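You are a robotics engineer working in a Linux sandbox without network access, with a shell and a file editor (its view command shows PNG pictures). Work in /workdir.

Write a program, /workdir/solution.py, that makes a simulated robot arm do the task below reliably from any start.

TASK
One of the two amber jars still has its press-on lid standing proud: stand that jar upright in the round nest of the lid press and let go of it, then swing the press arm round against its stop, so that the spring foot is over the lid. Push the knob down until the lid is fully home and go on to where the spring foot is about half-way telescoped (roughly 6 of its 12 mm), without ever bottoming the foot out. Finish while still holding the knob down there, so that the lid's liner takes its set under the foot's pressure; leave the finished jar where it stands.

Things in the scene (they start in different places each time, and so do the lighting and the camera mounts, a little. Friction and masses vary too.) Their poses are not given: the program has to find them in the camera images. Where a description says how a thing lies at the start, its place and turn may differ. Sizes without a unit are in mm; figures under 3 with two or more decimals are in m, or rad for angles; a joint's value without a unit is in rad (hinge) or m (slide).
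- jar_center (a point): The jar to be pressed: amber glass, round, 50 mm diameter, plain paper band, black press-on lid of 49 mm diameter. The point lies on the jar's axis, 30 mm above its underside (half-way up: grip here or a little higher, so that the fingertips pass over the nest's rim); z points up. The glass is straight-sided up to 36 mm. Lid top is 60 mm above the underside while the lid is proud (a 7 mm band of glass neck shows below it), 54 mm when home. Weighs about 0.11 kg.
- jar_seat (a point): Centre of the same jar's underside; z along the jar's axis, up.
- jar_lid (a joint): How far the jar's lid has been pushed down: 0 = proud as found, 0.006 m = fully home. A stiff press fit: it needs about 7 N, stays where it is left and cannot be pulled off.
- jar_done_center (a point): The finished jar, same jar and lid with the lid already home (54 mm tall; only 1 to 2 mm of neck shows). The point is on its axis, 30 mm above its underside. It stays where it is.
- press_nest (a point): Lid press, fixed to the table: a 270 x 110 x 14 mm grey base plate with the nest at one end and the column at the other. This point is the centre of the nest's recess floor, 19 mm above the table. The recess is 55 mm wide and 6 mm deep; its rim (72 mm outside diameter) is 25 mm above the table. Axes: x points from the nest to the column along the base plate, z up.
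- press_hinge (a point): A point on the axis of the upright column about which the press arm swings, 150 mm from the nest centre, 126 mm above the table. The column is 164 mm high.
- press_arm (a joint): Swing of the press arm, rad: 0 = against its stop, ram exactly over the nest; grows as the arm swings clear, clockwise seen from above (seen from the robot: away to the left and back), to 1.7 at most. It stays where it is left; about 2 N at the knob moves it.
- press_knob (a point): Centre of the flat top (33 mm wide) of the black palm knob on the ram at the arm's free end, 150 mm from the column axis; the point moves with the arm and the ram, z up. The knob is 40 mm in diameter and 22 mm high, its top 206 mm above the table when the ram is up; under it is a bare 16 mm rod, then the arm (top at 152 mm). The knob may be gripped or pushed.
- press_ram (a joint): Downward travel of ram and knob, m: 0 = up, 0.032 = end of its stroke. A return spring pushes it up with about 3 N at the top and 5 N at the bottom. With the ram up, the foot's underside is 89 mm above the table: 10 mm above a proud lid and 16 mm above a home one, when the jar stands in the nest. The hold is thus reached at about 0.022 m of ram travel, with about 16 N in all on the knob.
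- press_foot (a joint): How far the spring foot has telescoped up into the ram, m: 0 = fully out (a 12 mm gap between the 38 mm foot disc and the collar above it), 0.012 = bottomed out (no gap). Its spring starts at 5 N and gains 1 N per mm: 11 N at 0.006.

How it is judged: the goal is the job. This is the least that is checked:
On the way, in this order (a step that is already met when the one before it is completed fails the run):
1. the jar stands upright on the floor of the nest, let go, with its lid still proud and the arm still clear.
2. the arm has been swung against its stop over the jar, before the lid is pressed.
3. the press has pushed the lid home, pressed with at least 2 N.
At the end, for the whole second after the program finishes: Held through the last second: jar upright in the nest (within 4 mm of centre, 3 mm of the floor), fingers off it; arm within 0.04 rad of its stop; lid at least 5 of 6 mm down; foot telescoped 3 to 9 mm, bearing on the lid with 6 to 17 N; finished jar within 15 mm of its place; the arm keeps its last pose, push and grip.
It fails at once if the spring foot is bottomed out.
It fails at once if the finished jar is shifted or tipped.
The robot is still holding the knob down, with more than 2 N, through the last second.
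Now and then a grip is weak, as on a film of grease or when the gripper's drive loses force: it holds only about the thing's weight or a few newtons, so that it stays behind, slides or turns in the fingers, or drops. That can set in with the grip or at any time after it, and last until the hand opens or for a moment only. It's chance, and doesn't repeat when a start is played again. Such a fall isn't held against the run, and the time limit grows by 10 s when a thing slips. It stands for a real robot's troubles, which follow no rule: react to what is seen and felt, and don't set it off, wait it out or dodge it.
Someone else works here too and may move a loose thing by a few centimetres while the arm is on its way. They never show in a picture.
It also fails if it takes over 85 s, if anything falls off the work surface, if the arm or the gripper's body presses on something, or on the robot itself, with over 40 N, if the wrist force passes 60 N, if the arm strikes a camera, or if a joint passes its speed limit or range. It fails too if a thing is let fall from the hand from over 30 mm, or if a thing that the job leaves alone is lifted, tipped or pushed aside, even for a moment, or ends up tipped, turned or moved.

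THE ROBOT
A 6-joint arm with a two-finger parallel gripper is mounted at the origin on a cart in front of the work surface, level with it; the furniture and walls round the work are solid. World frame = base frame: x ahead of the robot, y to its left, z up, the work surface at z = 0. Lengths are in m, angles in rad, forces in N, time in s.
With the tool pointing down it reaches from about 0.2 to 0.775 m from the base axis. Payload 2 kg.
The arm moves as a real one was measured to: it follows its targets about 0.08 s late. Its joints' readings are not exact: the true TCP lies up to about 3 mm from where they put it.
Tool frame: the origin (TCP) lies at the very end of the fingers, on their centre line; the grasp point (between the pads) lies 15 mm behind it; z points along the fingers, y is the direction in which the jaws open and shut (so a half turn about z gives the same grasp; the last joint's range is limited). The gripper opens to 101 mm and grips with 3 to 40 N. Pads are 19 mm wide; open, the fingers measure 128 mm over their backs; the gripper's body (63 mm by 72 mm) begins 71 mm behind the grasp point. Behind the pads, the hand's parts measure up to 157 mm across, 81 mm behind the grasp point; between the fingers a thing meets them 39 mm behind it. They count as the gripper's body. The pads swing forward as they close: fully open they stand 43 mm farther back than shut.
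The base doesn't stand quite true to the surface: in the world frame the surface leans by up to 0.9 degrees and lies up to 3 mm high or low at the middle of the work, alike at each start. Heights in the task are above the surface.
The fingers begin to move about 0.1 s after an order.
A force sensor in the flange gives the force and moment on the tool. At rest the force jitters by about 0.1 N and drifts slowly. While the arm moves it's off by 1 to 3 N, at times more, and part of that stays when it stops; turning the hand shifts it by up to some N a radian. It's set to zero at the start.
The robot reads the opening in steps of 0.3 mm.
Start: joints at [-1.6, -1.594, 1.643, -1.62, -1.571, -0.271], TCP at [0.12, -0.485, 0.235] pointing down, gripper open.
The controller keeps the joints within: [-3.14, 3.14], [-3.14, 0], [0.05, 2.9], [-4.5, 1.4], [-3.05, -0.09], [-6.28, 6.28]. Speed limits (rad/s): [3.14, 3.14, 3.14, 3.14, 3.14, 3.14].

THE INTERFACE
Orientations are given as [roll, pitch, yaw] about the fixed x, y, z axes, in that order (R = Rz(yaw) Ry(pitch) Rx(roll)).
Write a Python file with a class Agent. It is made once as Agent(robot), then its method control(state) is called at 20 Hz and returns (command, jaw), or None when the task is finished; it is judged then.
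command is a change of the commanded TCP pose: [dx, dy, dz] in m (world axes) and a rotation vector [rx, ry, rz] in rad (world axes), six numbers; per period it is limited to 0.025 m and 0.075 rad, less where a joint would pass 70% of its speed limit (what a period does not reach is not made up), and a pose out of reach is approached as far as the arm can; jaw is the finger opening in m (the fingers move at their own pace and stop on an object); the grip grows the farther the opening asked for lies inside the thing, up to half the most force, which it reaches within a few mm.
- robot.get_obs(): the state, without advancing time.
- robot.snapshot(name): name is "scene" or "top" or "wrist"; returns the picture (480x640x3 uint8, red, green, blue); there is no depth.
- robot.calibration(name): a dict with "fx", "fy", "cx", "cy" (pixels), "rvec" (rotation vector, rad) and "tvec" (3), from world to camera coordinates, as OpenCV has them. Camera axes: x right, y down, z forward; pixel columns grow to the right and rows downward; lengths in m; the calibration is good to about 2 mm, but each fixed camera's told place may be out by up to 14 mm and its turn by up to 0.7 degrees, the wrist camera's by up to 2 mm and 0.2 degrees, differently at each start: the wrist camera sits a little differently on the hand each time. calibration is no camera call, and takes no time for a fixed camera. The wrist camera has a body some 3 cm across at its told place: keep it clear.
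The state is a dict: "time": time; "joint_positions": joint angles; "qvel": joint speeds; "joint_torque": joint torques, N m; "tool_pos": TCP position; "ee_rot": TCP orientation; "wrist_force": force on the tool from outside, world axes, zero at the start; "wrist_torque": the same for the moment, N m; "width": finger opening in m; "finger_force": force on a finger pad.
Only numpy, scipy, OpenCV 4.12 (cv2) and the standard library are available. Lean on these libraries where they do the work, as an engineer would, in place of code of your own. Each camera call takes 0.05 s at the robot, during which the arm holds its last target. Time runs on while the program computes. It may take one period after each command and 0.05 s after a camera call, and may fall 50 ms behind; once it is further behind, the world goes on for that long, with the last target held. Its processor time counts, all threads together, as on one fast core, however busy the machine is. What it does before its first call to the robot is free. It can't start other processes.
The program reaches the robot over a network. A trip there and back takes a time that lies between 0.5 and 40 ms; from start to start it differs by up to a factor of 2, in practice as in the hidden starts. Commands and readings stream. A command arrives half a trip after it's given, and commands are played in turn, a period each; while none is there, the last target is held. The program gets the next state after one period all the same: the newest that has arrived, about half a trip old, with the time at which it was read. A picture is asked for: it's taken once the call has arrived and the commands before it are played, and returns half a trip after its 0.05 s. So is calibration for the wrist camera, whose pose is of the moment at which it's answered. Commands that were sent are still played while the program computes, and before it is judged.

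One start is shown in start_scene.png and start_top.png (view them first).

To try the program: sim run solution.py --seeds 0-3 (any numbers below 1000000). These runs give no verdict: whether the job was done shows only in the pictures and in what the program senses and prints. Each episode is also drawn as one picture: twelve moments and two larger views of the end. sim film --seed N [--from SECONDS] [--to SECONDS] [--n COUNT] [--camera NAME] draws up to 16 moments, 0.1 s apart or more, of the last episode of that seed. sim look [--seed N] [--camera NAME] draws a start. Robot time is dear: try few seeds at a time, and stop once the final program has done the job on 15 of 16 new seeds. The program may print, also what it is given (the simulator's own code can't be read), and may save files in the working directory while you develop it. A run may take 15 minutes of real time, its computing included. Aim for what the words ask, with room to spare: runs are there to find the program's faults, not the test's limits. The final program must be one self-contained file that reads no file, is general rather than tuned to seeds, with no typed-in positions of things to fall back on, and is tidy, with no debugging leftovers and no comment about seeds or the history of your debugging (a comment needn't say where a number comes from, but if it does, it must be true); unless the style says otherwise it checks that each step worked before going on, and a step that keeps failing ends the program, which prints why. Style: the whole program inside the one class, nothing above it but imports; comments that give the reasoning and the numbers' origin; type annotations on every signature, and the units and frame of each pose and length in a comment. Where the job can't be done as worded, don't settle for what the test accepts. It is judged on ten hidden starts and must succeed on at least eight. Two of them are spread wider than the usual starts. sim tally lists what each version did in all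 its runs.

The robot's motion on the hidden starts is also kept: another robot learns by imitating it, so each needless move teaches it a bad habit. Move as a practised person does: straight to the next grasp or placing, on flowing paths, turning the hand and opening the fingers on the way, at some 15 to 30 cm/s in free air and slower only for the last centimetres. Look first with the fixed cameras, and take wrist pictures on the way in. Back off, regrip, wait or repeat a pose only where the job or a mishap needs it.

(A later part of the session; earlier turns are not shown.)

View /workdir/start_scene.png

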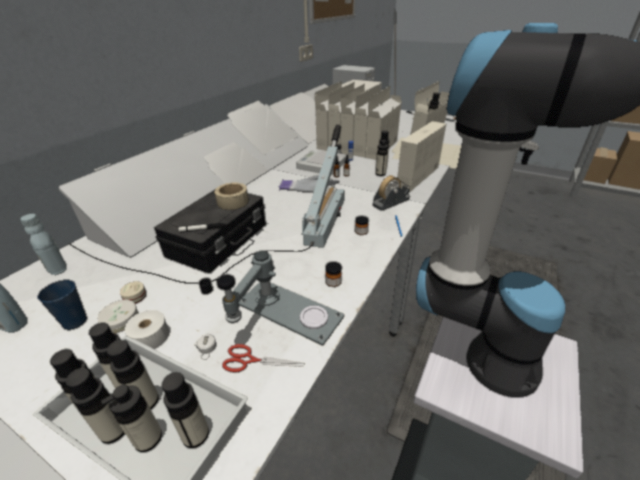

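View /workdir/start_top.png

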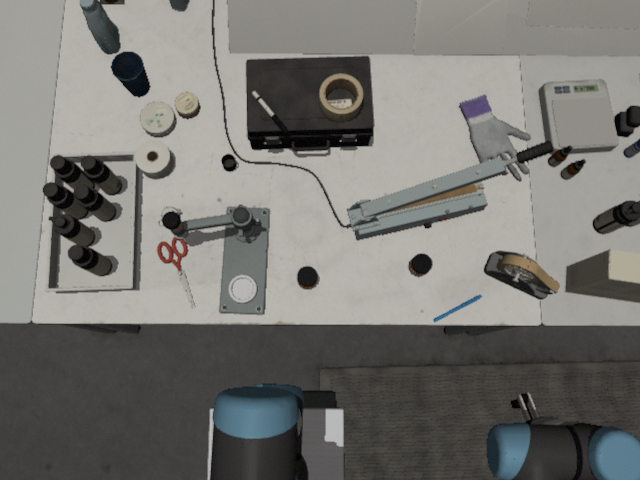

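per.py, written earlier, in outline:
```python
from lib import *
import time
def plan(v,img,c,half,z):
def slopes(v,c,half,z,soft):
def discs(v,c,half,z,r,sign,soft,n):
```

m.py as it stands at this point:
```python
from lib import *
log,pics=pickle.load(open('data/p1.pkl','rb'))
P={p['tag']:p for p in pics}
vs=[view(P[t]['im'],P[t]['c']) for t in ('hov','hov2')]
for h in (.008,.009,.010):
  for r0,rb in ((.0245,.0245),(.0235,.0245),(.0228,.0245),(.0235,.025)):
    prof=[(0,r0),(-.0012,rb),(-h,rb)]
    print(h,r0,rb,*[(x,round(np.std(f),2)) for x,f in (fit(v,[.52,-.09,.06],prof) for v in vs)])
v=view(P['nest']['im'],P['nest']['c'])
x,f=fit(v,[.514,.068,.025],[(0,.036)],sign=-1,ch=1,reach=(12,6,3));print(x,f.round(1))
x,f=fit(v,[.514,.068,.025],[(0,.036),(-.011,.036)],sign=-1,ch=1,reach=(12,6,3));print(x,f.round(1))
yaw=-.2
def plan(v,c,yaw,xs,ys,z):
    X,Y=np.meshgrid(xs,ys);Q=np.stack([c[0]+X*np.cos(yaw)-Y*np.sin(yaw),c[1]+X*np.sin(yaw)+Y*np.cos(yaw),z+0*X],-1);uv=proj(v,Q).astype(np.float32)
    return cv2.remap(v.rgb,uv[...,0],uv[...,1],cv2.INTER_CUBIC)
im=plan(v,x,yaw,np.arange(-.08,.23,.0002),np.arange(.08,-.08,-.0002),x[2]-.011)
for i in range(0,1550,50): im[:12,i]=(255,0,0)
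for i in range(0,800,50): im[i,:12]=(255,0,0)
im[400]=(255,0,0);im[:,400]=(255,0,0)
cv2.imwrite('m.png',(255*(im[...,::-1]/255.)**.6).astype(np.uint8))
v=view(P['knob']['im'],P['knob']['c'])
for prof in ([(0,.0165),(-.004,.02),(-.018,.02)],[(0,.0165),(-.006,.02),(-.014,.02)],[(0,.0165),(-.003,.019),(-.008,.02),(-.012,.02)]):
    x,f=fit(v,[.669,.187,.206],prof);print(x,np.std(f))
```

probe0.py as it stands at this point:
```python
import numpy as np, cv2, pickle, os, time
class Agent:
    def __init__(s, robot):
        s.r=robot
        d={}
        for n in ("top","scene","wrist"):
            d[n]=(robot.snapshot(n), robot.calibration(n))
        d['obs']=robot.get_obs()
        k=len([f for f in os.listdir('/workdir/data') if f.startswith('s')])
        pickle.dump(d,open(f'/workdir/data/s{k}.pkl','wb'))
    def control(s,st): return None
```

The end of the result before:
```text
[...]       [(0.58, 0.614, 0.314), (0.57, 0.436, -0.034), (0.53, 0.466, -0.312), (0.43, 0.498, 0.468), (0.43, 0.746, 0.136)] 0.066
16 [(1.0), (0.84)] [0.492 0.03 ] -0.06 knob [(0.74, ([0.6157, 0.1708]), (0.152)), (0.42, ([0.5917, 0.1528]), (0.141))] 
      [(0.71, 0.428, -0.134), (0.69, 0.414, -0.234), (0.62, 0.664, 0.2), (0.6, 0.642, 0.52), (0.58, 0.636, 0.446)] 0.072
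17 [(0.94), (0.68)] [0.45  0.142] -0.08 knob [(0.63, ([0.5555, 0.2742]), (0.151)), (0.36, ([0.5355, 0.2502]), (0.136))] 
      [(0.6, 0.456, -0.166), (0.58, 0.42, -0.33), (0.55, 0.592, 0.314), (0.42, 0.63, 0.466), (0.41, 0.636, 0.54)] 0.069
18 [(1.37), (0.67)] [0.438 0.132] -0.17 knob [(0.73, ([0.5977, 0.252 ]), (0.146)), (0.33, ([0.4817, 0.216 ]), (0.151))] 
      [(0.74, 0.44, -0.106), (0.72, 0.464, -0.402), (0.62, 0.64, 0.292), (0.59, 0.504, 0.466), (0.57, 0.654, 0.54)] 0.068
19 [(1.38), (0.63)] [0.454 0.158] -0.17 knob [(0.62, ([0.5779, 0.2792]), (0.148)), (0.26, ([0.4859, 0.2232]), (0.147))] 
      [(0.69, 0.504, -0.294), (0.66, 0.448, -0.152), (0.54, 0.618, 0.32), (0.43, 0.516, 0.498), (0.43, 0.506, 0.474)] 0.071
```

```bash
cd /workdir; cat > m.py <<'E'
from per import *
ims=[]
for k in range(20):
    d=pickle.load(open(f'data/s{k}.pkl','rb'));v=view(*d['top']);sv=view(*d['scene'])
    js=discs(v,[.45,0],[.3,.6],.055,.0245,1,.12,6)
    f=cv2.GaussianBlur(sv.rgb.astype(np.float32),(0,0),.7);r,g,b=f.transpose(2,0,1)
    ch=(r-b)/(r+b+20);ch-=cv2.medianBlur(np.clip(ch*200+100,0,255).astype(np.uint8),31)/200-.5
    ch*=(g-b>.2*(r-b))
    def face(p,z):
        a=np.arctan2(*(sv.eye-p)[1::-1])+np.linspace(-.6,.6,7)
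        return proj(sv,np.stack(np.broadcast_arrays(p[0]+.025*np.cos(a),p[1]+.025*np.sin(a),z[:,None]),-1))
    sh=np.stack(np.meshgrid(np.arange(-18,18.1),np.arange(-18,18.1)),-1).reshape(-1,2)
    S=[]
    for s,p in js:
        uv=face(p,np.array([.04]))[0]+sh[:,None];S.append(map_coordinates(ch,[uv[...,1],uv[...,0]],order=1).mean(1))
    am=[x.max() for x in S];o=np.argsort([-(s+2*min(a,.15)) for (s,p),a in zip(js,am)])[:2]
    o=sorted(o,key=lambda i:-js[i][1][1])
    t=sh[np.sqrt(np.clip(S[o[0]],0,1)*np.clip(S[o[1]],0,1)).argmax()];w=[];row=[]
    for i in o:
        uv=face(js[i][1],np.arange(.02,.06,.0005))+t;pr=map_coordinates(ch,[uv[...,1],uv[...,0]],order=1).mean(1)
        w.append((round((pr>pr.max()/2).sum()*.5,1),round(float(pr.clip(0).sum()*.5),2)))
        u=(uv.mean((0,1))).astype(int);row.append(cv2.resize(sv.rgb[u[1]-20:u[1]+16,u[0]-14:u[0]+14,::-1],None,fx=6,fy=6,interpolation=cv2.INTER_CUBIC))
    ims.append(np.hstack(row+[np.zeros((216,12,3),np.uint8)]))
    print(k,np.round(am,2),t,w)
cv2.imwrite('m.png',np.vstack([np.hstack(ims[i:i+5]) for i in range(0,20,5)]))
E
python3 m.py | sed 's/np.float64//g;s/array//g'
```

View /workdir/m.png

```text
0 [0.2  0.23 0.01 0.02 0.02 0.02] [5. 1.] [((18.0), 4.6), ((16.0), 3.77)]
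1 [0.43 0.45 0.01 0.05 0.02 0.03] [-4. -3.] [((15.0), 6.92), ((18.0), 8.45)]
2 [0.45 0.41 0.02 0.03 0.05 0.05] [-4.  0.] [((19.5), 9.06), ((15.5), 6.83)]
3 [0.48 0.51 0.05 0.02 0.03 0.03] [3. 6.] [((15.0), 7.69), ((18.5), 9.93)]
4 [0.49 0.49 0.05 0.03 0.06 0.03] [-4. -4.] [((20.5), 10.49), ((17.5), 8.25)]
5 [0.28 0.25 0.02 0.03 0.06 0.03] [-3. -4.] [((17.5), 5.44), ((16.5), 4.47)]
6 [0.25 0.01 0.28 0.02 0.05 0.03] [-5. -1.] [((16.0), 4.48), ((18.5), 5.54)]
7 [0.27 0.3  0.05 0.04 0.03 0.03] [-3. -3.] [((19.0), 6.25), ((17.0), 5.2)]
8 [0.24 0.26 0.01 0.04 0.03 0.03] [4. 4.] [((15.5), 4.2), ((17.0), 5.21)]
9 [0.45 0.47 0.01 0.03 0.02 0.04] [5. 2.] [((15.5), 7.37), ((19.0), 9.21)]
10 [0.42 0.52 0.02 0.05 0.02 0.02] [-3. -3.] [((19.0), 10.43), ((16.0), 7.47)]
11 [0.18 0.2  0.02 0.02 0.05 0.03] [ 0. -1.] [((18.0), 4.05), ((16.5), 3.21)]
12 [0.45 0.28 0.01 0.05 0.02 0.02] [ 1. -3.] [((16.0), 8.01), ((17.0), 4.56)]
13 [0.46 0.4  0.02 0.03 0.02 0.05] [ 7. -1.] [((19.0), 9.15), ((16.0), 6.73)]
14 [0.17 0.21 0.03 0.04 0.02 0.03] [0. 1.] [((15.5), 3.11), ((17.5), 4.04)]
15 [0.02 0.46 0.41 0.04 0.15 0.05] [4. 1.] [((19.0), 9.15), ((15.5), 6.69)]
16 [0.53 0.53 0.01 0.03 0.03 0.05] [-7.  6.] [((16.0), 8.62), ((19.5), 10.65)]
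17 [0.42 0.45 0.06 0.03 0.02 0.05] [-8. -5.] [((15.5), 6.76), ((19.0), 8.85)]
18 [0.23 0.27 0.03 0.04 0.02 0.04] [3. 1.] [((16.0), 4.17), ((18.0), 5.25)]
19 [0.46 0.43 0.02 0.05 0.04 0.13] [5. 0.] [((16.0), 7.44), ((19.5), 9.44)]
```

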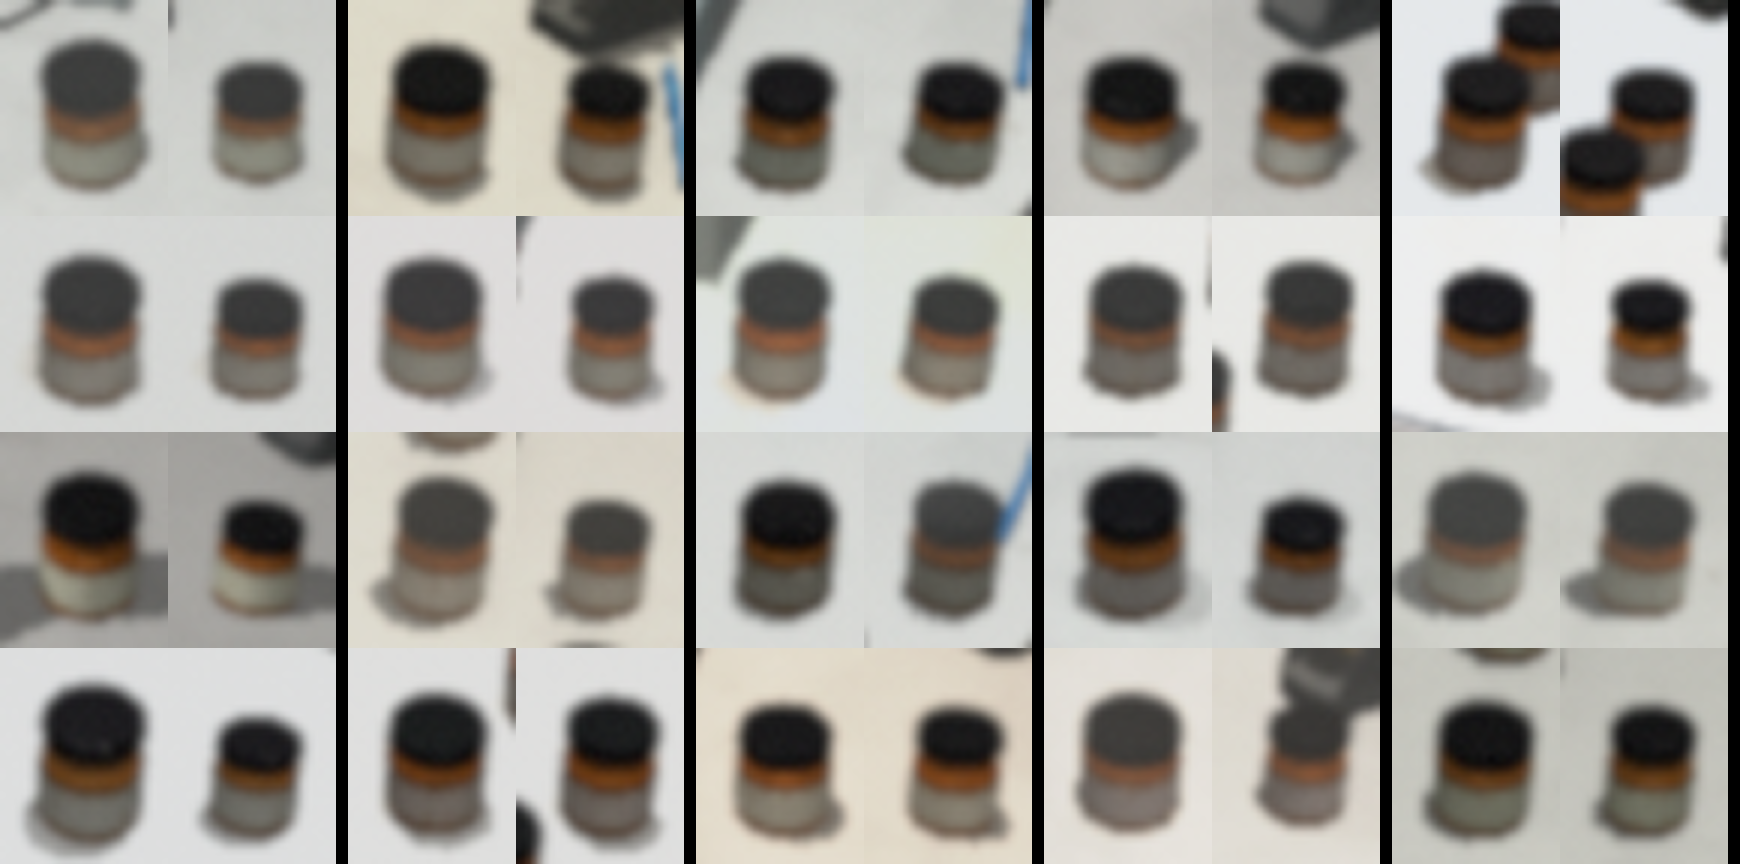

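```bash
cd /workdir; cat > solution.py <<'E'
from collections import deque
from types import SimpleNamespace
from typing import Any, Callable, Generator, Optional, Sequence

import cv2
import numpy as np
from scipy.interpolate import BSpline
from scipy.ndimage import map_coordinates
from scipy.optimize import least_squares
from scipy.spatial.transform import Rotation


class Agent:
    """Stand the jar with the proud lid in the nest, swing the press arm over it, hold the knob down.

    Lengths are in m, angles in rad, forces in N and times in s. Positions are in the world frame
    unless a comment says otherwise. The hand always points down; its yaw is the heading of tool x,
    the side on which the wrist camera sits.
    """

    # A step of the job yields one command per period and returns its result.
    Step = Generator[np.ndarray, None, Any]
    # A picture and its camera: rgb, K, R (world to camera) and eye (the camera's place).
    View = SimpleNamespace

    DT = 0.05
    UP = np.array([0.0, 0.0, 1.0])

    JAR_RADIUS = 0.025
    JAR_HEIGHT = 0.060
    RIM_HEIGHT = 0.025
    RECESS = 0.006
    ARM_LENGTH = 0.150
    KNOB_HEIGHT = 0.206
    KNOB_RADIUS = 0.020
    LID_SHAPE = ((0.0, 0.0235), (-0.001, 0.0245), (-0.0095, 0.0245))
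    KNOB_SHAPE = ((0.0, 0.0165), (-0.006, 0.020), (-0.014, 0.020))
    NEST_SHAPE = ((0.0, 0.036), (-0.011, 0.036))

    OPEN = 0.074
    GRIP = 0.040
    GRIP_DEPTH = 0.045
    TIP_HALF = np.array([0.0095, 0.013])

    SPEED = 0.28
    ACCEL = 0.7
    TURN_RATE = 1.2
    TURN_ACCEL = 3.0
    CELL = 0.002
    TRIES = 4

    def __init__(self, robot: Any) -> None:
        self.robot = robot
        self.state = robot.get_obs()
        self.pos = np.array(self.state["tool_pos"])
        self.vel = np.zeros(3)
        self.yaw = self.yaw_goal = float(self.state["ee_rot"][2])
        self.yaw_rate = 0.0
        self.jaw = float(self.state["width"])
        self.forces = deque([np.array(self.state["wrist_force"])] * 8, maxlen=8)
        camera = self._view(None, robot.calibration("wrist"))
        hand = Rotation.from_euler("xyz", self.state["ee_rot"]).as_matrix()
        self.mount = SimpleNamespace(K=camera.K, R=camera.R @ hand, eye=hand.T @ (camera.eye - self.pos))
        self.job = self._job()

    def control(self, state: dict) -> Optional[tuple[np.ndarray, float]]:
        self.state = state
        self.forces.append(np.array(state["wrist_force"]))
        try:
            return next(self.job), self.jaw
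        except StopIteration:
            print("Done: the lid is home and the knob is held down.")
        except RuntimeError as error:
            print(f"Gave up: {error}.")
        return None

    # ------------------------------------------------------------------ the job

    def _job(self) -> Step:
        self._survey()
        for _ in range(self.TRIES):
            if (yield from self._pick()) and (yield from self._place()) and (yield from self._leave_jar()):
                break
        else:
            raise RuntimeError("the jar could not be stood in the nest")
        yield from self._swing()
        yield from self._press()

    def _pick(self) -> Step:
        for _ in range(self.TRIES):
            self.yaw_goal = self._grasp_yaw()
            self.jaw = self.OPEN
            if self._distance(self._hover()[-1]) > 0.2:
                yield from self._glide(self._hover(), until=lambda: self._distance(self._hover()[-1]) < 0.13)
                self._see_jars()
                self.yaw_goal = self._grasp_yaw()
            yield from self._glide(self._hover(), end_speed=0.05)
            yield from self._finish_turn()
            seen = self._see_jars()
            if seen and np.linalg.norm((self.jar - self.pos)[:2]) < 0.012 \
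                    and abs(self._grasp_yaw() - self.yaw) < 0.25:
                break
        else:
            raise RuntimeError("the jar with the proud lid is not to be seen")
        grasp = self.jar - self.GRIP_DEPTH * self.UP
        blocked = yield from self._glide([grasp + 0.055 * self.UP, grasp + 0.04 * self.UP, grasp], speed=0.12,
                                         until=lambda: self._force_rise()[2] > 5.0)
        if blocked:
            print("A finger met something on the way down to the jar.")
            yield from self._glide([np.r_[self.pos[:2], self.jar[2] + 0.03]])
            return False
        self.jaw = self.GRIP
        yield from self._wait(1.5, until=lambda: self.state["finger_force"] > 10.0 or self._empty())
        if self._empty():
            print("The fingers closed on nothing.")
            self.jaw = self.OPEN
            yield from self._wait(0.4)
            yield from self._glide([np.r_[self.pos[:2], self.jar[2] + 0.03]])
            return False
        return True

    def _hover(self) -> list[np.ndarray]:
        """Control points of the way to the TCP's last stop above the jar."""
        goal = self.jar + 0.02 * self.UP
        far = np.linalg.norm((goal - self.pos)[:2])
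        return [goal + min(0.3 * far + 0.2 * max(self.pos[2] - goal[2], 0.0), 0.09) * self.UP, goal]

    def _place(self) -> Step:
        self.yaw_goal = self._place_yaw()
        start = self.pos.copy()
        hang = self.JAR_HEIGHT - self.GRIP_DEPTH
        goal = self.nest + (0.035 + hang) * self.UP
        far = np.linalg.norm((goal - start)[:2])
        top = self.nest[2] + hang + (0.07 if far > 0.15 else 0.05)
        path = [start + 0.03 * self.UP, np.r_[start[:2], top], np.r_[(start[:2] + goal[:2]) / 2, top],
                np.r_[goal[:2], top], goal]
        lost = yield from self._glide(path, end_speed=0.04, until=self._empty)
        yield from self._finish_turn()
        for _ in range(self.TRIES):
            if lost or self._empty():
                break
            view = self._wrist_view()
            lid = self._held_lid(view)
            self._see_nest(view, lid)
            floor = self.nest - self.RECESS * self.UP
            seat = view.tcp + floor + self.JAR_HEIGHT * self.UP - lid
            if self.pos[2] > seat[2] + 0.012:
                yield from self._glide([seat + 0.02 * self.UP, seat + 0.009 * self.UP], speed=0.1, end_speed=0.02,
                                       until=lambda: self._force_rise()[2] > 4.0)
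            touched = yield from self._feel(seat - 0.005 * self.UP, 0.015, 2.0)
            if touched and self.state["tool_pos"][2] < seat[2] + 0.003:
                return True
            print("The jar did not go into the nest.")
            yield from self._glide([self.pos + 0.02 * self.UP], speed=0.1)
        else:
            raise RuntimeError("the jar does not go into the nest")
        print("The jar slipped out of the fingers.")
        raise RuntimeError("lost")

    def _leave_jar(self) -> Step:
        self.jaw = self.OPEN
        yield from self._wait(1.0, until=lambda: self.state["width"] > 0.060)
        start = self.pos.copy()
        over = self._behind_knob(self._arm_angle(), 0.012) + 0.035 * self.UP
        yield from self._glide([start + 0.04 * self.UP, start + 0.1 * self.UP, np.r_[start[:2], over[2] + 0.02], over],
                               until=lambda: self.pos[2] > start[2] + 0.06)
        view = self._wrist_view()
        lid, ok = self._fit(view, self.nest + (self.JAR_HEIGHT - self.RECESS) * self.UP, self.LID_SHAPE, 1)
        return True

    def _swing(self) -> Step:
        self.jaw = 0.0
        angle = self._arm_angle()
        over = self._behind_knob(angle, 0.012) + 0.035 * self.UP
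        yield from self._glide([np.r_[0.7 * self.pos[:2] + 0.3 * over[:2], over[2] + 0.02], over + 0.02 * self.UP, over],
                               end_speed=0.05)
        self._see_knob()
        angle = self._arm_angle()
        behind = self._behind_knob(angle, 0.010)
        yield from self._glide([behind + 0.015 * self.UP, behind, self._behind_knob(angle, 0.0)], speed=0.12,
                               end_speed=0.05)
        arc = [self._behind_knob(a, 0.0) for a in np.linspace(angle, 0.035, 20)[1:]]
        yield from self._glide(arc, speed=0.18, end_speed=0.015)
        touched = yield from self._feel(self._behind_knob(-0.06, 0.0), 0.01, 4.0)
        if not touched:
            raise RuntimeError("the press arm did not meet its stop")

    def _press(self) -> Step:
        top = np.r_[self.nest[:2], self.knob[2]]
        clear = self._behind_knob(0.0, 0.004)
        above = top + 0.012 * self.UP
        yield from self._glide([clear, np.r_[clear[:2], above[2]], above, top + 0.004 * self.UP], speed=0.12,
                               end_speed=0.015)
        touched = yield from self._feel(top - 0.008 * self.UP, 0.012, 1.8)
        if not touched:
            raise RuntimeError("no knob under the fingers")
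        z = self.state["tool_pos"][2]
        yield from self._glide([np.r_[top[:2], z - 0.021]], speed=0.02)
        yield from self._wait(0.5)

    # ------------------------------------------------------------------ geometry

    def _distance(self, point: np.ndarray) -> float:
        return float(np.linalg.norm(point - self.pos))

    @staticmethod
    def _heading(angle: Any) -> np.ndarray:
        """Level unit vector(s) at the given angle(s) from world x."""
        return np.stack([np.cos(angle), np.sin(angle), np.zeros_like(angle)], -1)

    def _hinge(self) -> np.ndarray:
        return np.r_[(self.nest + self.ARM_LENGTH * self._heading(self.press_yaw))[:2], self.knob[2]]

    def _arm_angle(self) -> float:
        x, y, _ = self.knob - self._hinge()
        return float((self.press_yaw - np.arctan2(y, x)) % (2 * np.pi) - np.pi)

    def _behind_knob(self, angle: float, gap: float) -> np.ndarray:
        """TCP position with the shut fingertips `gap` behind the knob, the press arm being at `angle`."""
        spoke = self.press_yaw + np.pi - angle
        turn = spoke + np.pi / 2 - self.yaw
        back = self.KNOB_RADIUS + gap + self.TIP_HALF @ np.abs([np.cos(turn), np.sin(turn)])
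        return self._hinge() + self.ARM_LENGTH * self._heading(spoke - back / self.ARM_LENGTH) - 0.017 * self.UP

    def _place_yaw(self) -> float:
        return self.press_yaw - np.pi

    def _grasp_yaw(self) -> float:
        yaws = self._place_yaw() + np.radians(np.arange(-60.0, 121.0, 5.0))
        along, across = np.meshgrid(np.r_[-0.058:-0.039:0.006, 0.04:0.059:0.006], np.r_[-0.015:0.016:0.005])
        prints = (self.jar + along.ravel()[:, None, None] * self._heading(yaws + np.pi / 2)
                  + across.ravel()[:, None, None] * self._heading(yaws))[..., :2]
        gap = np.linalg.norm(prints - self.other[:2], axis=-1).min(0) - self.JAR_RADIUS
        uv = self._project(self.top, np.dstack([prints - self.top_error[:2], np.full(prints.shape[:2], 0.03)]))
        clutter = self._sample(self.clutter, uv).mean(0)
        cost = 300 * np.clip(0.012 - gap, 0, None) + 4 * clutter + 0.3 * np.abs(yaws - self._place_yaw()) \
            + 0.25 * np.abs(yaws - self.yaw)
        return float(yaws[cost.argmin()])

    # ------------------------------------------------------------------ motion and touch

    def _step(self, target: np.ndarray) -> np.ndarray:
        left = self.yaw_goal - self.yaw
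        rate = np.sign(left) * min(self.TURN_RATE, np.sqrt(self.TURN_ACCEL * abs(left)), abs(left) / self.DT)
        change = self.TURN_ACCEL * self.DT
        self.yaw_rate += float(np.clip(rate - self.yaw_rate, -change, change))
        self.yaw += self.yaw_rate * self.DT
        move = target - self.pos
        self.pos, self.vel = np.array(target), move / self.DT
        return np.r_[move, 0.0, 0.0, self.yaw_rate * self.DT]

    def _wait(self, seconds: float, until: Callable[[], bool] = lambda: False) -> Step:
        for _ in range(round(seconds / self.DT)):
            if until():
                return
            yield self._step(self.pos)

    def _finish_turn(self) -> Step:
        yield from self._wait(4.0, until=lambda: abs(self.yaw_goal - self.yaw) < 0.005)

    def _glide(self, points: Sequence[np.ndarray], speed: float = SPEED, end_speed: float = 0.01,
               until: Callable[[], bool] = lambda: False) -> Step:
        now = float(np.linalg.norm(self.vel))
        lead = [self.pos + self.vel / now * min(0.15 * now, 0.4 * self._distance(points[0]))] if now > 0.03 else []
        corners = np.array([self.pos, *lead, *points])
        degree = min(2, len(corners) - 1)
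        knots = np.r_[[0.0] * degree, np.linspace(0, 1, len(corners) - degree + 1), [1.0] * degree]
        path = BSpline(knots, corners, degree)(np.linspace(0, 1, 200))
        legs = np.diff(path, axis=0)
        lengths = np.linalg.norm(legs, axis=1) + 1e-9
        run = np.r_[0.0, np.cumsum(lengths)]
        bend = np.linalg.norm(np.diff(legs / lengths[:, None], axis=0), axis=1) / lengths[1:]
        limit = np.r_[speed, np.minimum(speed, np.sqrt(1.5 * self.ACCEL / (bend + 1e-9))), end_speed]
        limit = np.sqrt(np.minimum.accumulate((limit ** 2 + 2 * self.ACCEL * run)[::-1])[::-1] - 2 * self.ACCEL * run)
        done = 0.0
        while done < run[-1]:
            if until():
                return True
            if np.linalg.norm(self._force_rise()) > 25.0:
                raise RuntimeError("the hand ran into something")
            now = max(min(now + self.ACCEL * self.DT, np.interp(done + 0.6 * now * self.DT, run, limit)), 0.01)
            done += now * self.DT
            yield self._step(np.array([np.interp(done, run, axis) for axis in path.T]))
        return False

    def _feel(self, goal: np.ndarray, speed: float, force: float) -> Step:
        way = (goal - self.pos) / self._distance(goal)
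        rest = np.median(list(self.forces)[-4:], axis=0)
        touched = yield from self._glide([goal], speed, speed, until=lambda: (rest - self.forces[-1]) @ way > force)
        return touched

    def _force_rise(self) -> np.ndarray:
        return self.forces[-1] - np.mean(list(self.forces)[:4], axis=0)

    def _empty(self) -> bool:
        return self.state["width"] < 0.045

    # ------------------------------------------------------------------ finding things

    def _survey(self) -> None:
        self.top, scene = (self._view(self.robot.snapshot(n), self.robot.calibration(n)) for n in ("top", "scene"))
        self.top_error = np.zeros(3)
        self._find_press()
        self._find_jars(scene)
        grey = cv2.cvtColor(self.top.rgb, cv2.COLOR_RGB2GRAY)
        u, v = self._project(self.top, self.jar).astype(int)
        table = np.median(grey[max(v - 40, 0):v + 40, max(u - 40, 0):u + 40])
        clutter = (grey < 0.85 * table).astype(np.uint8)
        plate = self.nest + np.array([[-0.065, -0.06], [-0.065, 0.06], [0.1, 0.06], [0.1, -0.06]]) @ \
            self._heading(self.press_yaw + np.array([0, np.pi / 2]))
        cv2.fillConvexPoly(clutter, self._project(self.top, plate).astype(np.int32), 0)
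        for jar in (self.jar, self.other):
            uv = self._project(self.top, jar + self._body(((0.0, 0.035), (-self.JAR_HEIGHT, 0.035))))
            cv2.fillConvexPoly(clutter, cv2.convexHull(uv.astype(np.int32)), 0)
        self.clutter = clutter.astype(np.float32)

    def _find_press(self) -> None:
        middle = np.array([0.45, 0.0, self.RIM_HEIGHT])
        gx, gy, origin = self._slopes(self.top, np.array([0.45, 0.0, 0.012]), (0.5, 0.8), 0.04)
        knobs = self._discs(self.top, np.array([0.5, 0.0, self.KNOB_HEIGHT - 0.006]), (0.35, 0.6),
                            self.KNOB_RADIUS, 1, 0.12, 12)
        side, end = np.linspace(-0.05, 0.2, 20), np.linspace(-0.045, 0.045, 10)
        outline = np.r_[side + 0.055j, side - 0.055j, -0.058 + 1j * end]
        outward = np.r_[[1j] * 20, [-1j] * 20, [-1] * 10]
        yaws = np.radians(np.arange(-180.0, 180.0, 0.5))
        turns = np.exp(1j * yaws)[:, None]
        best = 0.0
        for rim_score, rim in self._discs(self.top, middle, (0.3, 0.6), 0.036, -1, 0.04, 10):
            cells = (complex(*(rim[:2] - origin)) + turns * outline) / self.CELL
            uv, normal = np.dstack([cells.real, cells.imag]), turns * outward
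            plate_score = (self._sample(gx, uv) * normal.real + self._sample(gy, uv) * normal.imag).mean(1)
            yaw = yaws[plate_score.argmax()]
            hinge = rim + self.ARM_LENGTH * self._heading(yaw)
            for knob_score, knob in knobs:
                x, y, _ = knob - hinge
                angle = (yaw - np.arctan2(y, x)) % (2 * np.pi) - np.pi
                score = rim_score + plate_score.max() + knob_score
                if abs(np.hypot(x, y) - self.ARM_LENGTH) < 0.014 and 0.0 < angle < 1.8 and score > best:
                    best, self.nest, self.press_yaw, self.knob = score, rim, yaw, np.r_[knob[:2], self.KNOB_HEIGHT]
        if best < 1.0:
            raise RuntimeError("the top camera does not show the press")

    def _find_jars(self, scene: View) -> None:
        lids = self._discs(self.top, np.array([0.45, 0.0, 0.055]), (0.3, 0.6), 0.0245, 1, 0.12, 8)
        amber = self._amber(cv2.GaussianBlur(scene.rgb.astype(np.float32), (0, 0), 0.7))
        amber -= cv2.medianBlur(np.clip(200 * amber + 100, 0, 255).astype(np.uint8), 31) / 200 - 0.5
        shifts = np.mgrid[-18:19, -18:19].reshape(2, -1).T
        found = []
        for score, lid in lids:
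            uv = self._near_side(scene, lid, np.array([0.015]))[0] + shifts[:, None]
            response = self._sample(amber, uv).mean(1).clip(0)
            if response.max() > 0.08:
                found.append((score + 2 * min(response.max(), 0.15), lid, response))
        if len(found) < 2:
            raise RuntimeError("the fixed cameras do not show two amber jars")
        pair = sorted(found, key=lambda jar: -jar[0])[:2]
        shift = shifts[(pair[0][2] * pair[1][2]).argmax()]
        bands = []
        for _, lid, _ in pair:
            band = self._sample(amber, self._near_side(scene, lid, np.arange(-0.005, 0.035, 0.0002)) + shift).mean(1)
            bands.append((band > band.max() / 2).sum())
        self.other, self.jar = (np.r_[pair[i][1][:2], self.JAR_HEIGHT] for i in np.argsort(bands))

    def _see_jars(self) -> bool:
        view = self._wrist_view()
        jars = []
        for _, guess in self._discs(view, self.jar - 0.004 * self.UP, (0.11, 0.11), 0.0245, 1, 0.12, 2):
            lid, ok = self._fit(view, guess + 0.004 * self.UP, self.LID_SHAPE, 1)
            neck = self._neck(view, lid) if ok else None
            if neck is not None:
                jars.append((neck, lid))
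        proud = [lid for neck, lid in jars if neck > 0.017]
        home = [lid for neck, lid in jars if neck <= 0.017]
        if proud:
            self.jar = proud[0]
            self.other = home[0] if home else self.other
        elif home and np.linalg.norm(home[0] - self.jar) < np.linalg.norm(home[0] - self.other):
            self.jar, self.other = self.other, home[0]
        return bool(proud)

    def _neck(self, view: View, lid: np.ndarray) -> Optional[float]:
        depths = np.arange(0.0, 0.045, 0.0002)
        uv = self._near_side(view, lid, depths).astype(np.float32)
        rgb = cv2.remap(view.rgb, uv[..., 0], uv[..., 1], cv2.INTER_LINEAR).mean(1)
        amber = self._amber(rgb)
        if amber.max() < 0.15:
            return None
        return float((amber > amber.max() / 2).sum() * 0.0002)

    def _held_lid(self, view: View) -> np.ndarray:
        lid, ok = self._fit(view, view.tcp + self.GRIP_DEPTH * self.UP, self.LID_SHAPE, 1)
        return lid if ok else view.tcp + self.GRIP_DEPTH * self.UP

    def _see_nest(self, view: View, lid: np.ndarray) -> None:
        _, guess = self._discs(view, self.nest, (0.03, 0.03), 0.036, -1, 0.04, 1)[0]
        hidden = self._project(view, lid + self._body(((0.0, 0.03), (-self.JAR_HEIGHT, 0.027))))
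        nest, ok = self._fit(view, guess, self.NEST_SHAPE, -1, hidden)
        self.knob = self.knob + nest - self.nest
        self.nest = nest

    def _see_knob(self) -> None:
        view = self._wrist_view()
        _, guess = self._discs(view, self.knob - 0.008 * self.UP, (0.04, 0.04), self.KNOB_RADIUS, 1, 0.12, 1)[0]
        knob, ok = self._fit(view, guess + 0.008 * self.UP, self.KNOB_SHAPE, 1)
        self.knob = knob
        x, y, _ = knob - self.nest
        self.press_yaw = np.arctan2(y, x) - np.arccos(np.hypot(x, y) / (2 * self.ARM_LENGTH))

    # ------------------------------------------------------------------ pictures

    @staticmethod
    def _view(rgb: Optional[np.ndarray], calibration: dict) -> View:
        c = calibration
        rotation = Rotation.from_rotvec(c["rvec"]).as_matrix()
        matrix = np.array([[c["fx"], 0.0, c["cx"]], [0.0, c["fy"], c["cy"]], [0.0, 0.0, 1.0]])
        return SimpleNamespace(rgb=rgb, K=matrix, R=rotation, eye=-rotation.T @ np.ravel(c["tvec"]))

    def _wrist_view(self) -> View:
        before = self.state
        rgb = self.robot.snapshot("wrist")
        after = self.state = self.robot.get_obs()
        share = np.clip(1.0 - 0.055 / max(after["time"] - before["time"], 1e-6), 0.0, 1.0)
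        tcp = (1.0 - share) * np.array(before["tool_pos"]) + share * np.array(after["tool_pos"])
        hand = Rotation.from_euler("xyz", [before["ee_rot"], after["ee_rot"]]).mean([1.0 - share, share]).as_matrix()
        return SimpleNamespace(rgb=rgb, K=self.mount.K, R=self.mount.R @ hand.T, eye=tcp + hand @ self.mount.eye, tcp=tcp)

    @staticmethod
    def _project(view: View, points: np.ndarray) -> np.ndarray:
        rays = (points - view.eye) @ (view.K @ view.R).T
        return rays[..., :2] / rays[..., 2:]

    @staticmethod
    def _sample(image: np.ndarray, uv: np.ndarray) -> np.ndarray:
        return map_coordinates(image, [uv[..., 1], uv[..., 0]], output=float, order=1, mode="nearest")

    @staticmethod
    def _amber(rgb: np.ndarray) -> np.ndarray:
        red, green, blue = np.moveaxis(rgb, -1, 0)
        return (red - blue) / (red + blue + 20) * (green - blue > 0.2 * (red - blue))

    def _body(self, shape: Sequence[tuple[float, float]]) -> np.ndarray:
        ring = self._heading(np.linspace(0, 2 * np.pi, 64, endpoint=False))
        return np.vstack([radius * ring + height * self.UP for height, radius in shape])

    def _near_side(self, view: View, lid: np.ndarray, depths: np.ndarray) -> np.ndarray:
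        x, y, _ = view.eye - lid
        wall = lid + self.JAR_RADIUS * self._heading(np.arctan2(y, x) + np.linspace(-0.5, 0.5, 9))
        return self._project(view, wall - depths[:, None, None] * self.UP)

    def _slopes(self, view: View, centre: np.ndarray, half: Sequence[float],
                soft: float) -> tuple[np.ndarray, np.ndarray, np.ndarray]:
        cells = np.round(np.array(half) / self.CELL).astype(int)
        origin = centre[:2] - cells * self.CELL
        warp = view.K @ view.R @ np.c_[[self.CELL, 0, 0], [0, self.CELL, 0], np.r_[origin, centre[2]] - view.eye]
        plan = cv2.warpPerspective(cv2.cvtColor(view.rgb, cv2.COLOR_RGB2GRAY), warp, tuple(2 * cells + 1),
                                   flags=cv2.INTER_LINEAR | cv2.WARP_INVERSE_MAP, borderMode=cv2.BORDER_REPLICATE)
        gy, gx = np.gradient(cv2.GaussianBlur(np.log(plan.astype(np.float32) + 20), (0, 0), 0.8))
        size = np.hypot(gx, gy) + soft
        return gx / size, gy / size, origin

    def _discs(self, view: View, centre: np.ndarray, half: Sequence[float], radius: float, sign: int,
               soft: float, count: int) -> list[tuple[float, np.ndarray]]:
        gx, gy, origin = self._slopes(view, centre, np.array(half) + radius, soft)
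        n = int(radius / self.CELL) + 3
        y, x = np.mgrid[-n:n + 1, -n:n + 1].astype(np.float32)
        distance = np.hypot(x, y) + 1e-6
        ring = np.exp(-0.5 * ((distance - radius / self.CELL) / 0.6) ** 2)
        ring = sign * ring / ring.sum() / distance
        score = sum(cv2.filter2D(g, -1, ring * axis, borderType=cv2.BORDER_CONSTANT) for g, axis in ((gx, x), (gy, y)))
        rows, cols = np.nonzero((score == cv2.dilate(score, np.ones((15, 15)))) & (score > 0.1))
        return [(float(score[rows[i], cols[i]]), np.r_[origin + self.CELL * np.array([cols[i], rows[i]]), centre[2]])
                for i in np.argsort(-score[rows, cols])[:count]]

    def _fit(self, view: View, guess: np.ndarray, shape: Sequence[tuple[float, float]], sign: int,
             hidden: Optional[np.ndarray] = None) -> tuple[np.ndarray, bool]:
        body = self._body(shape)
        normals = self._heading(np.linspace(0, 2 * np.pi, 64, endpoint=False))[:, :2]
        centre = guess
        for reach in (8.0, 4.0):
            uv = self._project(view, centre + body)
            rim = uv[(uv @ normals.T).argmax(0)]
            offsets = np.arange(-reach, reach + 0.1, 0.5)
            profiles = self._sample(view.rgb[..., 0], rim[:, None] + offsets[:, None] * normals[:, None])
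            slope = sign * np.gradient(profiles, axis=1)
            peak = slope.argmax(1).clip(2, len(offsets) - 3)
            weights = np.take_along_axis(slope, peak[:, None] + np.arange(-2, 3), 1).clip(1e-6)
            edges = (rim * normals).sum(1) + offsets[peak] + 0.5 * weights @ np.arange(-2, 3) / weights.sum(1)
            use = weights.sum(1) > 8.0
            if hidden is not None:
                use &= (rim @ normals.T > (hidden @ normals.T).max(0)).any(1)

            def misfit(point: np.ndarray) -> np.ndarray:
                outline = (self._project(view, point + body) @ normals[use].T).max(0)
                return np.r_[outline - edges[use], (point[2] - guess[2]) / 0.02]

            result = least_squares(misfit, centre, loss="cauchy", f_scale=0.5, x_scale=0.001, max_nfev=12)
            centre = result.x
        return centre, bool((np.abs(result.fun) < 1.0).sum() > 22)
E
cat > hook.py <<'E'

import pickle as _pk, time as _tm, os as _os
_Base=Agent
class Agent(_Base):
    def __init__(s,robot):
        s.L=[];s.V=[];s.F=[];s.ph='';super().__init__(robot)
    def _wrist_view(s):
        b=s.state;v=super()._wrist_view();v.b=b;v.a=s.state;v.ph=s.ph;v.fits=[];v.know={k:np.copy(getattr(s,k)) for k in ('jar','other','nest','knob','press_yaw')};s.V.append(v);return v
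    def _fit(s,view,guess,shape,*a,**k):
        r=super()._fit(view,guess,shape,*a,**k);nm={s.LID_SHAPE:'lid',s.KNOB_SHAPE:'knob',s.NEST_SHAPE:'nest'}[shape]
        view.fits.append((nm,guess,shape,r))
        if VERB:print(f" t={s.state['time']:.2f} {nm} {np.round(r[0]*1000,1)} {r[1]} guess-diff {np.round((r[0]-guess)*1000,1)} tcp {np.round(view.tcp*1000,1)}")
        return r
    def _neck(s,*a):
        r=super()._neck(*a)
        if VERB:print('   neck',r)
        return r
    def control(s,st):
        t=_tm.process_time();r=super().control(st);t=_tm.process_time()-t
        g=s.job;names=[]
        while g is not None and g.gi_frame is not None: names.append(g.gi_code.co_name);g=g.gi_yieldfrom
        s.ph='/'.join(names[1:]);s.L.append((st,s.pos.copy(),s.yaw,s.jaw,s.ph,t))
        if r is None:
            key='%d_%d'%(round(s.top.eye[0]*1e4),round(s.top.eye[1]*1e4));print('key',key,'cpu',[round(l[5],3) for l in s.L if l[5]>.02],'final F',np.round(st['wrist_force'],1))
            _pk.dump(dict(L=s.L,V=s.V,top=s.top,nest=s.nest,knob=s.knob,yaw=s.press_yaw),open(f'/workdir/data/r{key}.pkl','wb'))
        return r
VERB=True
E
cat solution.py hook.py > dev.py; sim run dev.py --seeds 0
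```

```text
seed 0: ran (12.69 s, 0.11 s of it while the program computed)
  peaks (forces smoothed over 0.04 s; joint_speed as a share of its limit): {'wrist_N': 12.97, 'joint_speed': 0.59}
  printed:
     t=2.17 lid [507.9 -90.2  58.1] True guess-diff [ 1.9  1.8 -1.9] tcp [ 431.7 -175.9  159.7]
       neck 0.010400000000000001
     t=2.17 lid [541.7 -68.9  54.9] False guess-diff [ 1.7 -0.9 -5.1] tcp [ 431.7 -175.9  159.7]
     t=3.33 lid [ 494.2 -299.1   53.8] True guess-diff [ 2.2 -1.1 -6.2] tcp [ 497.8 -297.8   83. ]
       neck 0.013600000000000001
     t=3.33 lid [ 556.8 -228.4   54.2] False guess-diff [ 0.8  1.6 -5.8] tcp [ 497.8 -297.8   83. ]
     t=3.89 lid [516.  -86.4  59.8] True guess-diff [0.1 1.8 1.7] tcp [ 501.4 -228.9   98. ]
       neck 0.018000000000000002
     t=3.89 lid [ 502.2 -113.    56.2] False guess-diff [ 2.3  1.2 -2. ] tcp [ 501.4 -228.9   98. ]
     t=4.71 lid [516.6 -85.2  59.9] True guess-diff [ 0.6 -0.8  0.1] tcp [515.8 -86.5  84.1]
       neck 0.0188
     t=4.71 lid [ 538.8 -165.5   53.6] False guess-diff [ 2.8 -3.1 -6.1] tcp [515.8 -86.5  84.1]
     t=7.28 lid [515.2  70.7 123. ] True guess-diff [-0.4  0.7  1. ] tcp [515.7  70.   77. ]
     t=7.28 nest [509.7  68.4  21.2] True guess-diff [ 1.7  0.4 -3.8] tcp [515.7  70.   77. ]
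    The jar did not go into the nest.
     t=8.54 lid [509.5  68.4  98.6] True guess-diff [-0.7  0.7  1.4] tcp [510.2  67.7  52.2]
     t=8.54 nest [510.1  68.4  22.1] True guess-diff [ 2.4 -1.9  0.9] tcp [510.2  67.7  52.2]
    The jar did not go into the nest.
     t=9.51 lid [510.3  68.5  99.6] True guess-diff [-0.6  0.7  1.2] tcp [510.9  67.7  53.4]
     t=9.51 nest [510.3  68.3  20.4] True guess-diff [ 2.2 -2.1 -1.7] tcp [510.9  67.7  53.4]
    The jar did not go into the nest.
     t=10.43 lid [510.3  68.3  99.6] True guess-diff [-0.6  0.7  1.2] tcp [510.9  67.6  53.4]
     t=10.43 nest [510.   68.5  21.9] True guess-diff [1.7 0.2 1.5] tcp [510.9  67.6  53.4]
    The jar did not go into the nest.
    Gave up: the jar does not go into the nest.
    key 2566_-563 cpu [0.121, 0.023] final F [ 3.4 -9.8 -1.3]
seed 0 drawn, picture: /workdir/pics/film_22_0.png
1 run
```

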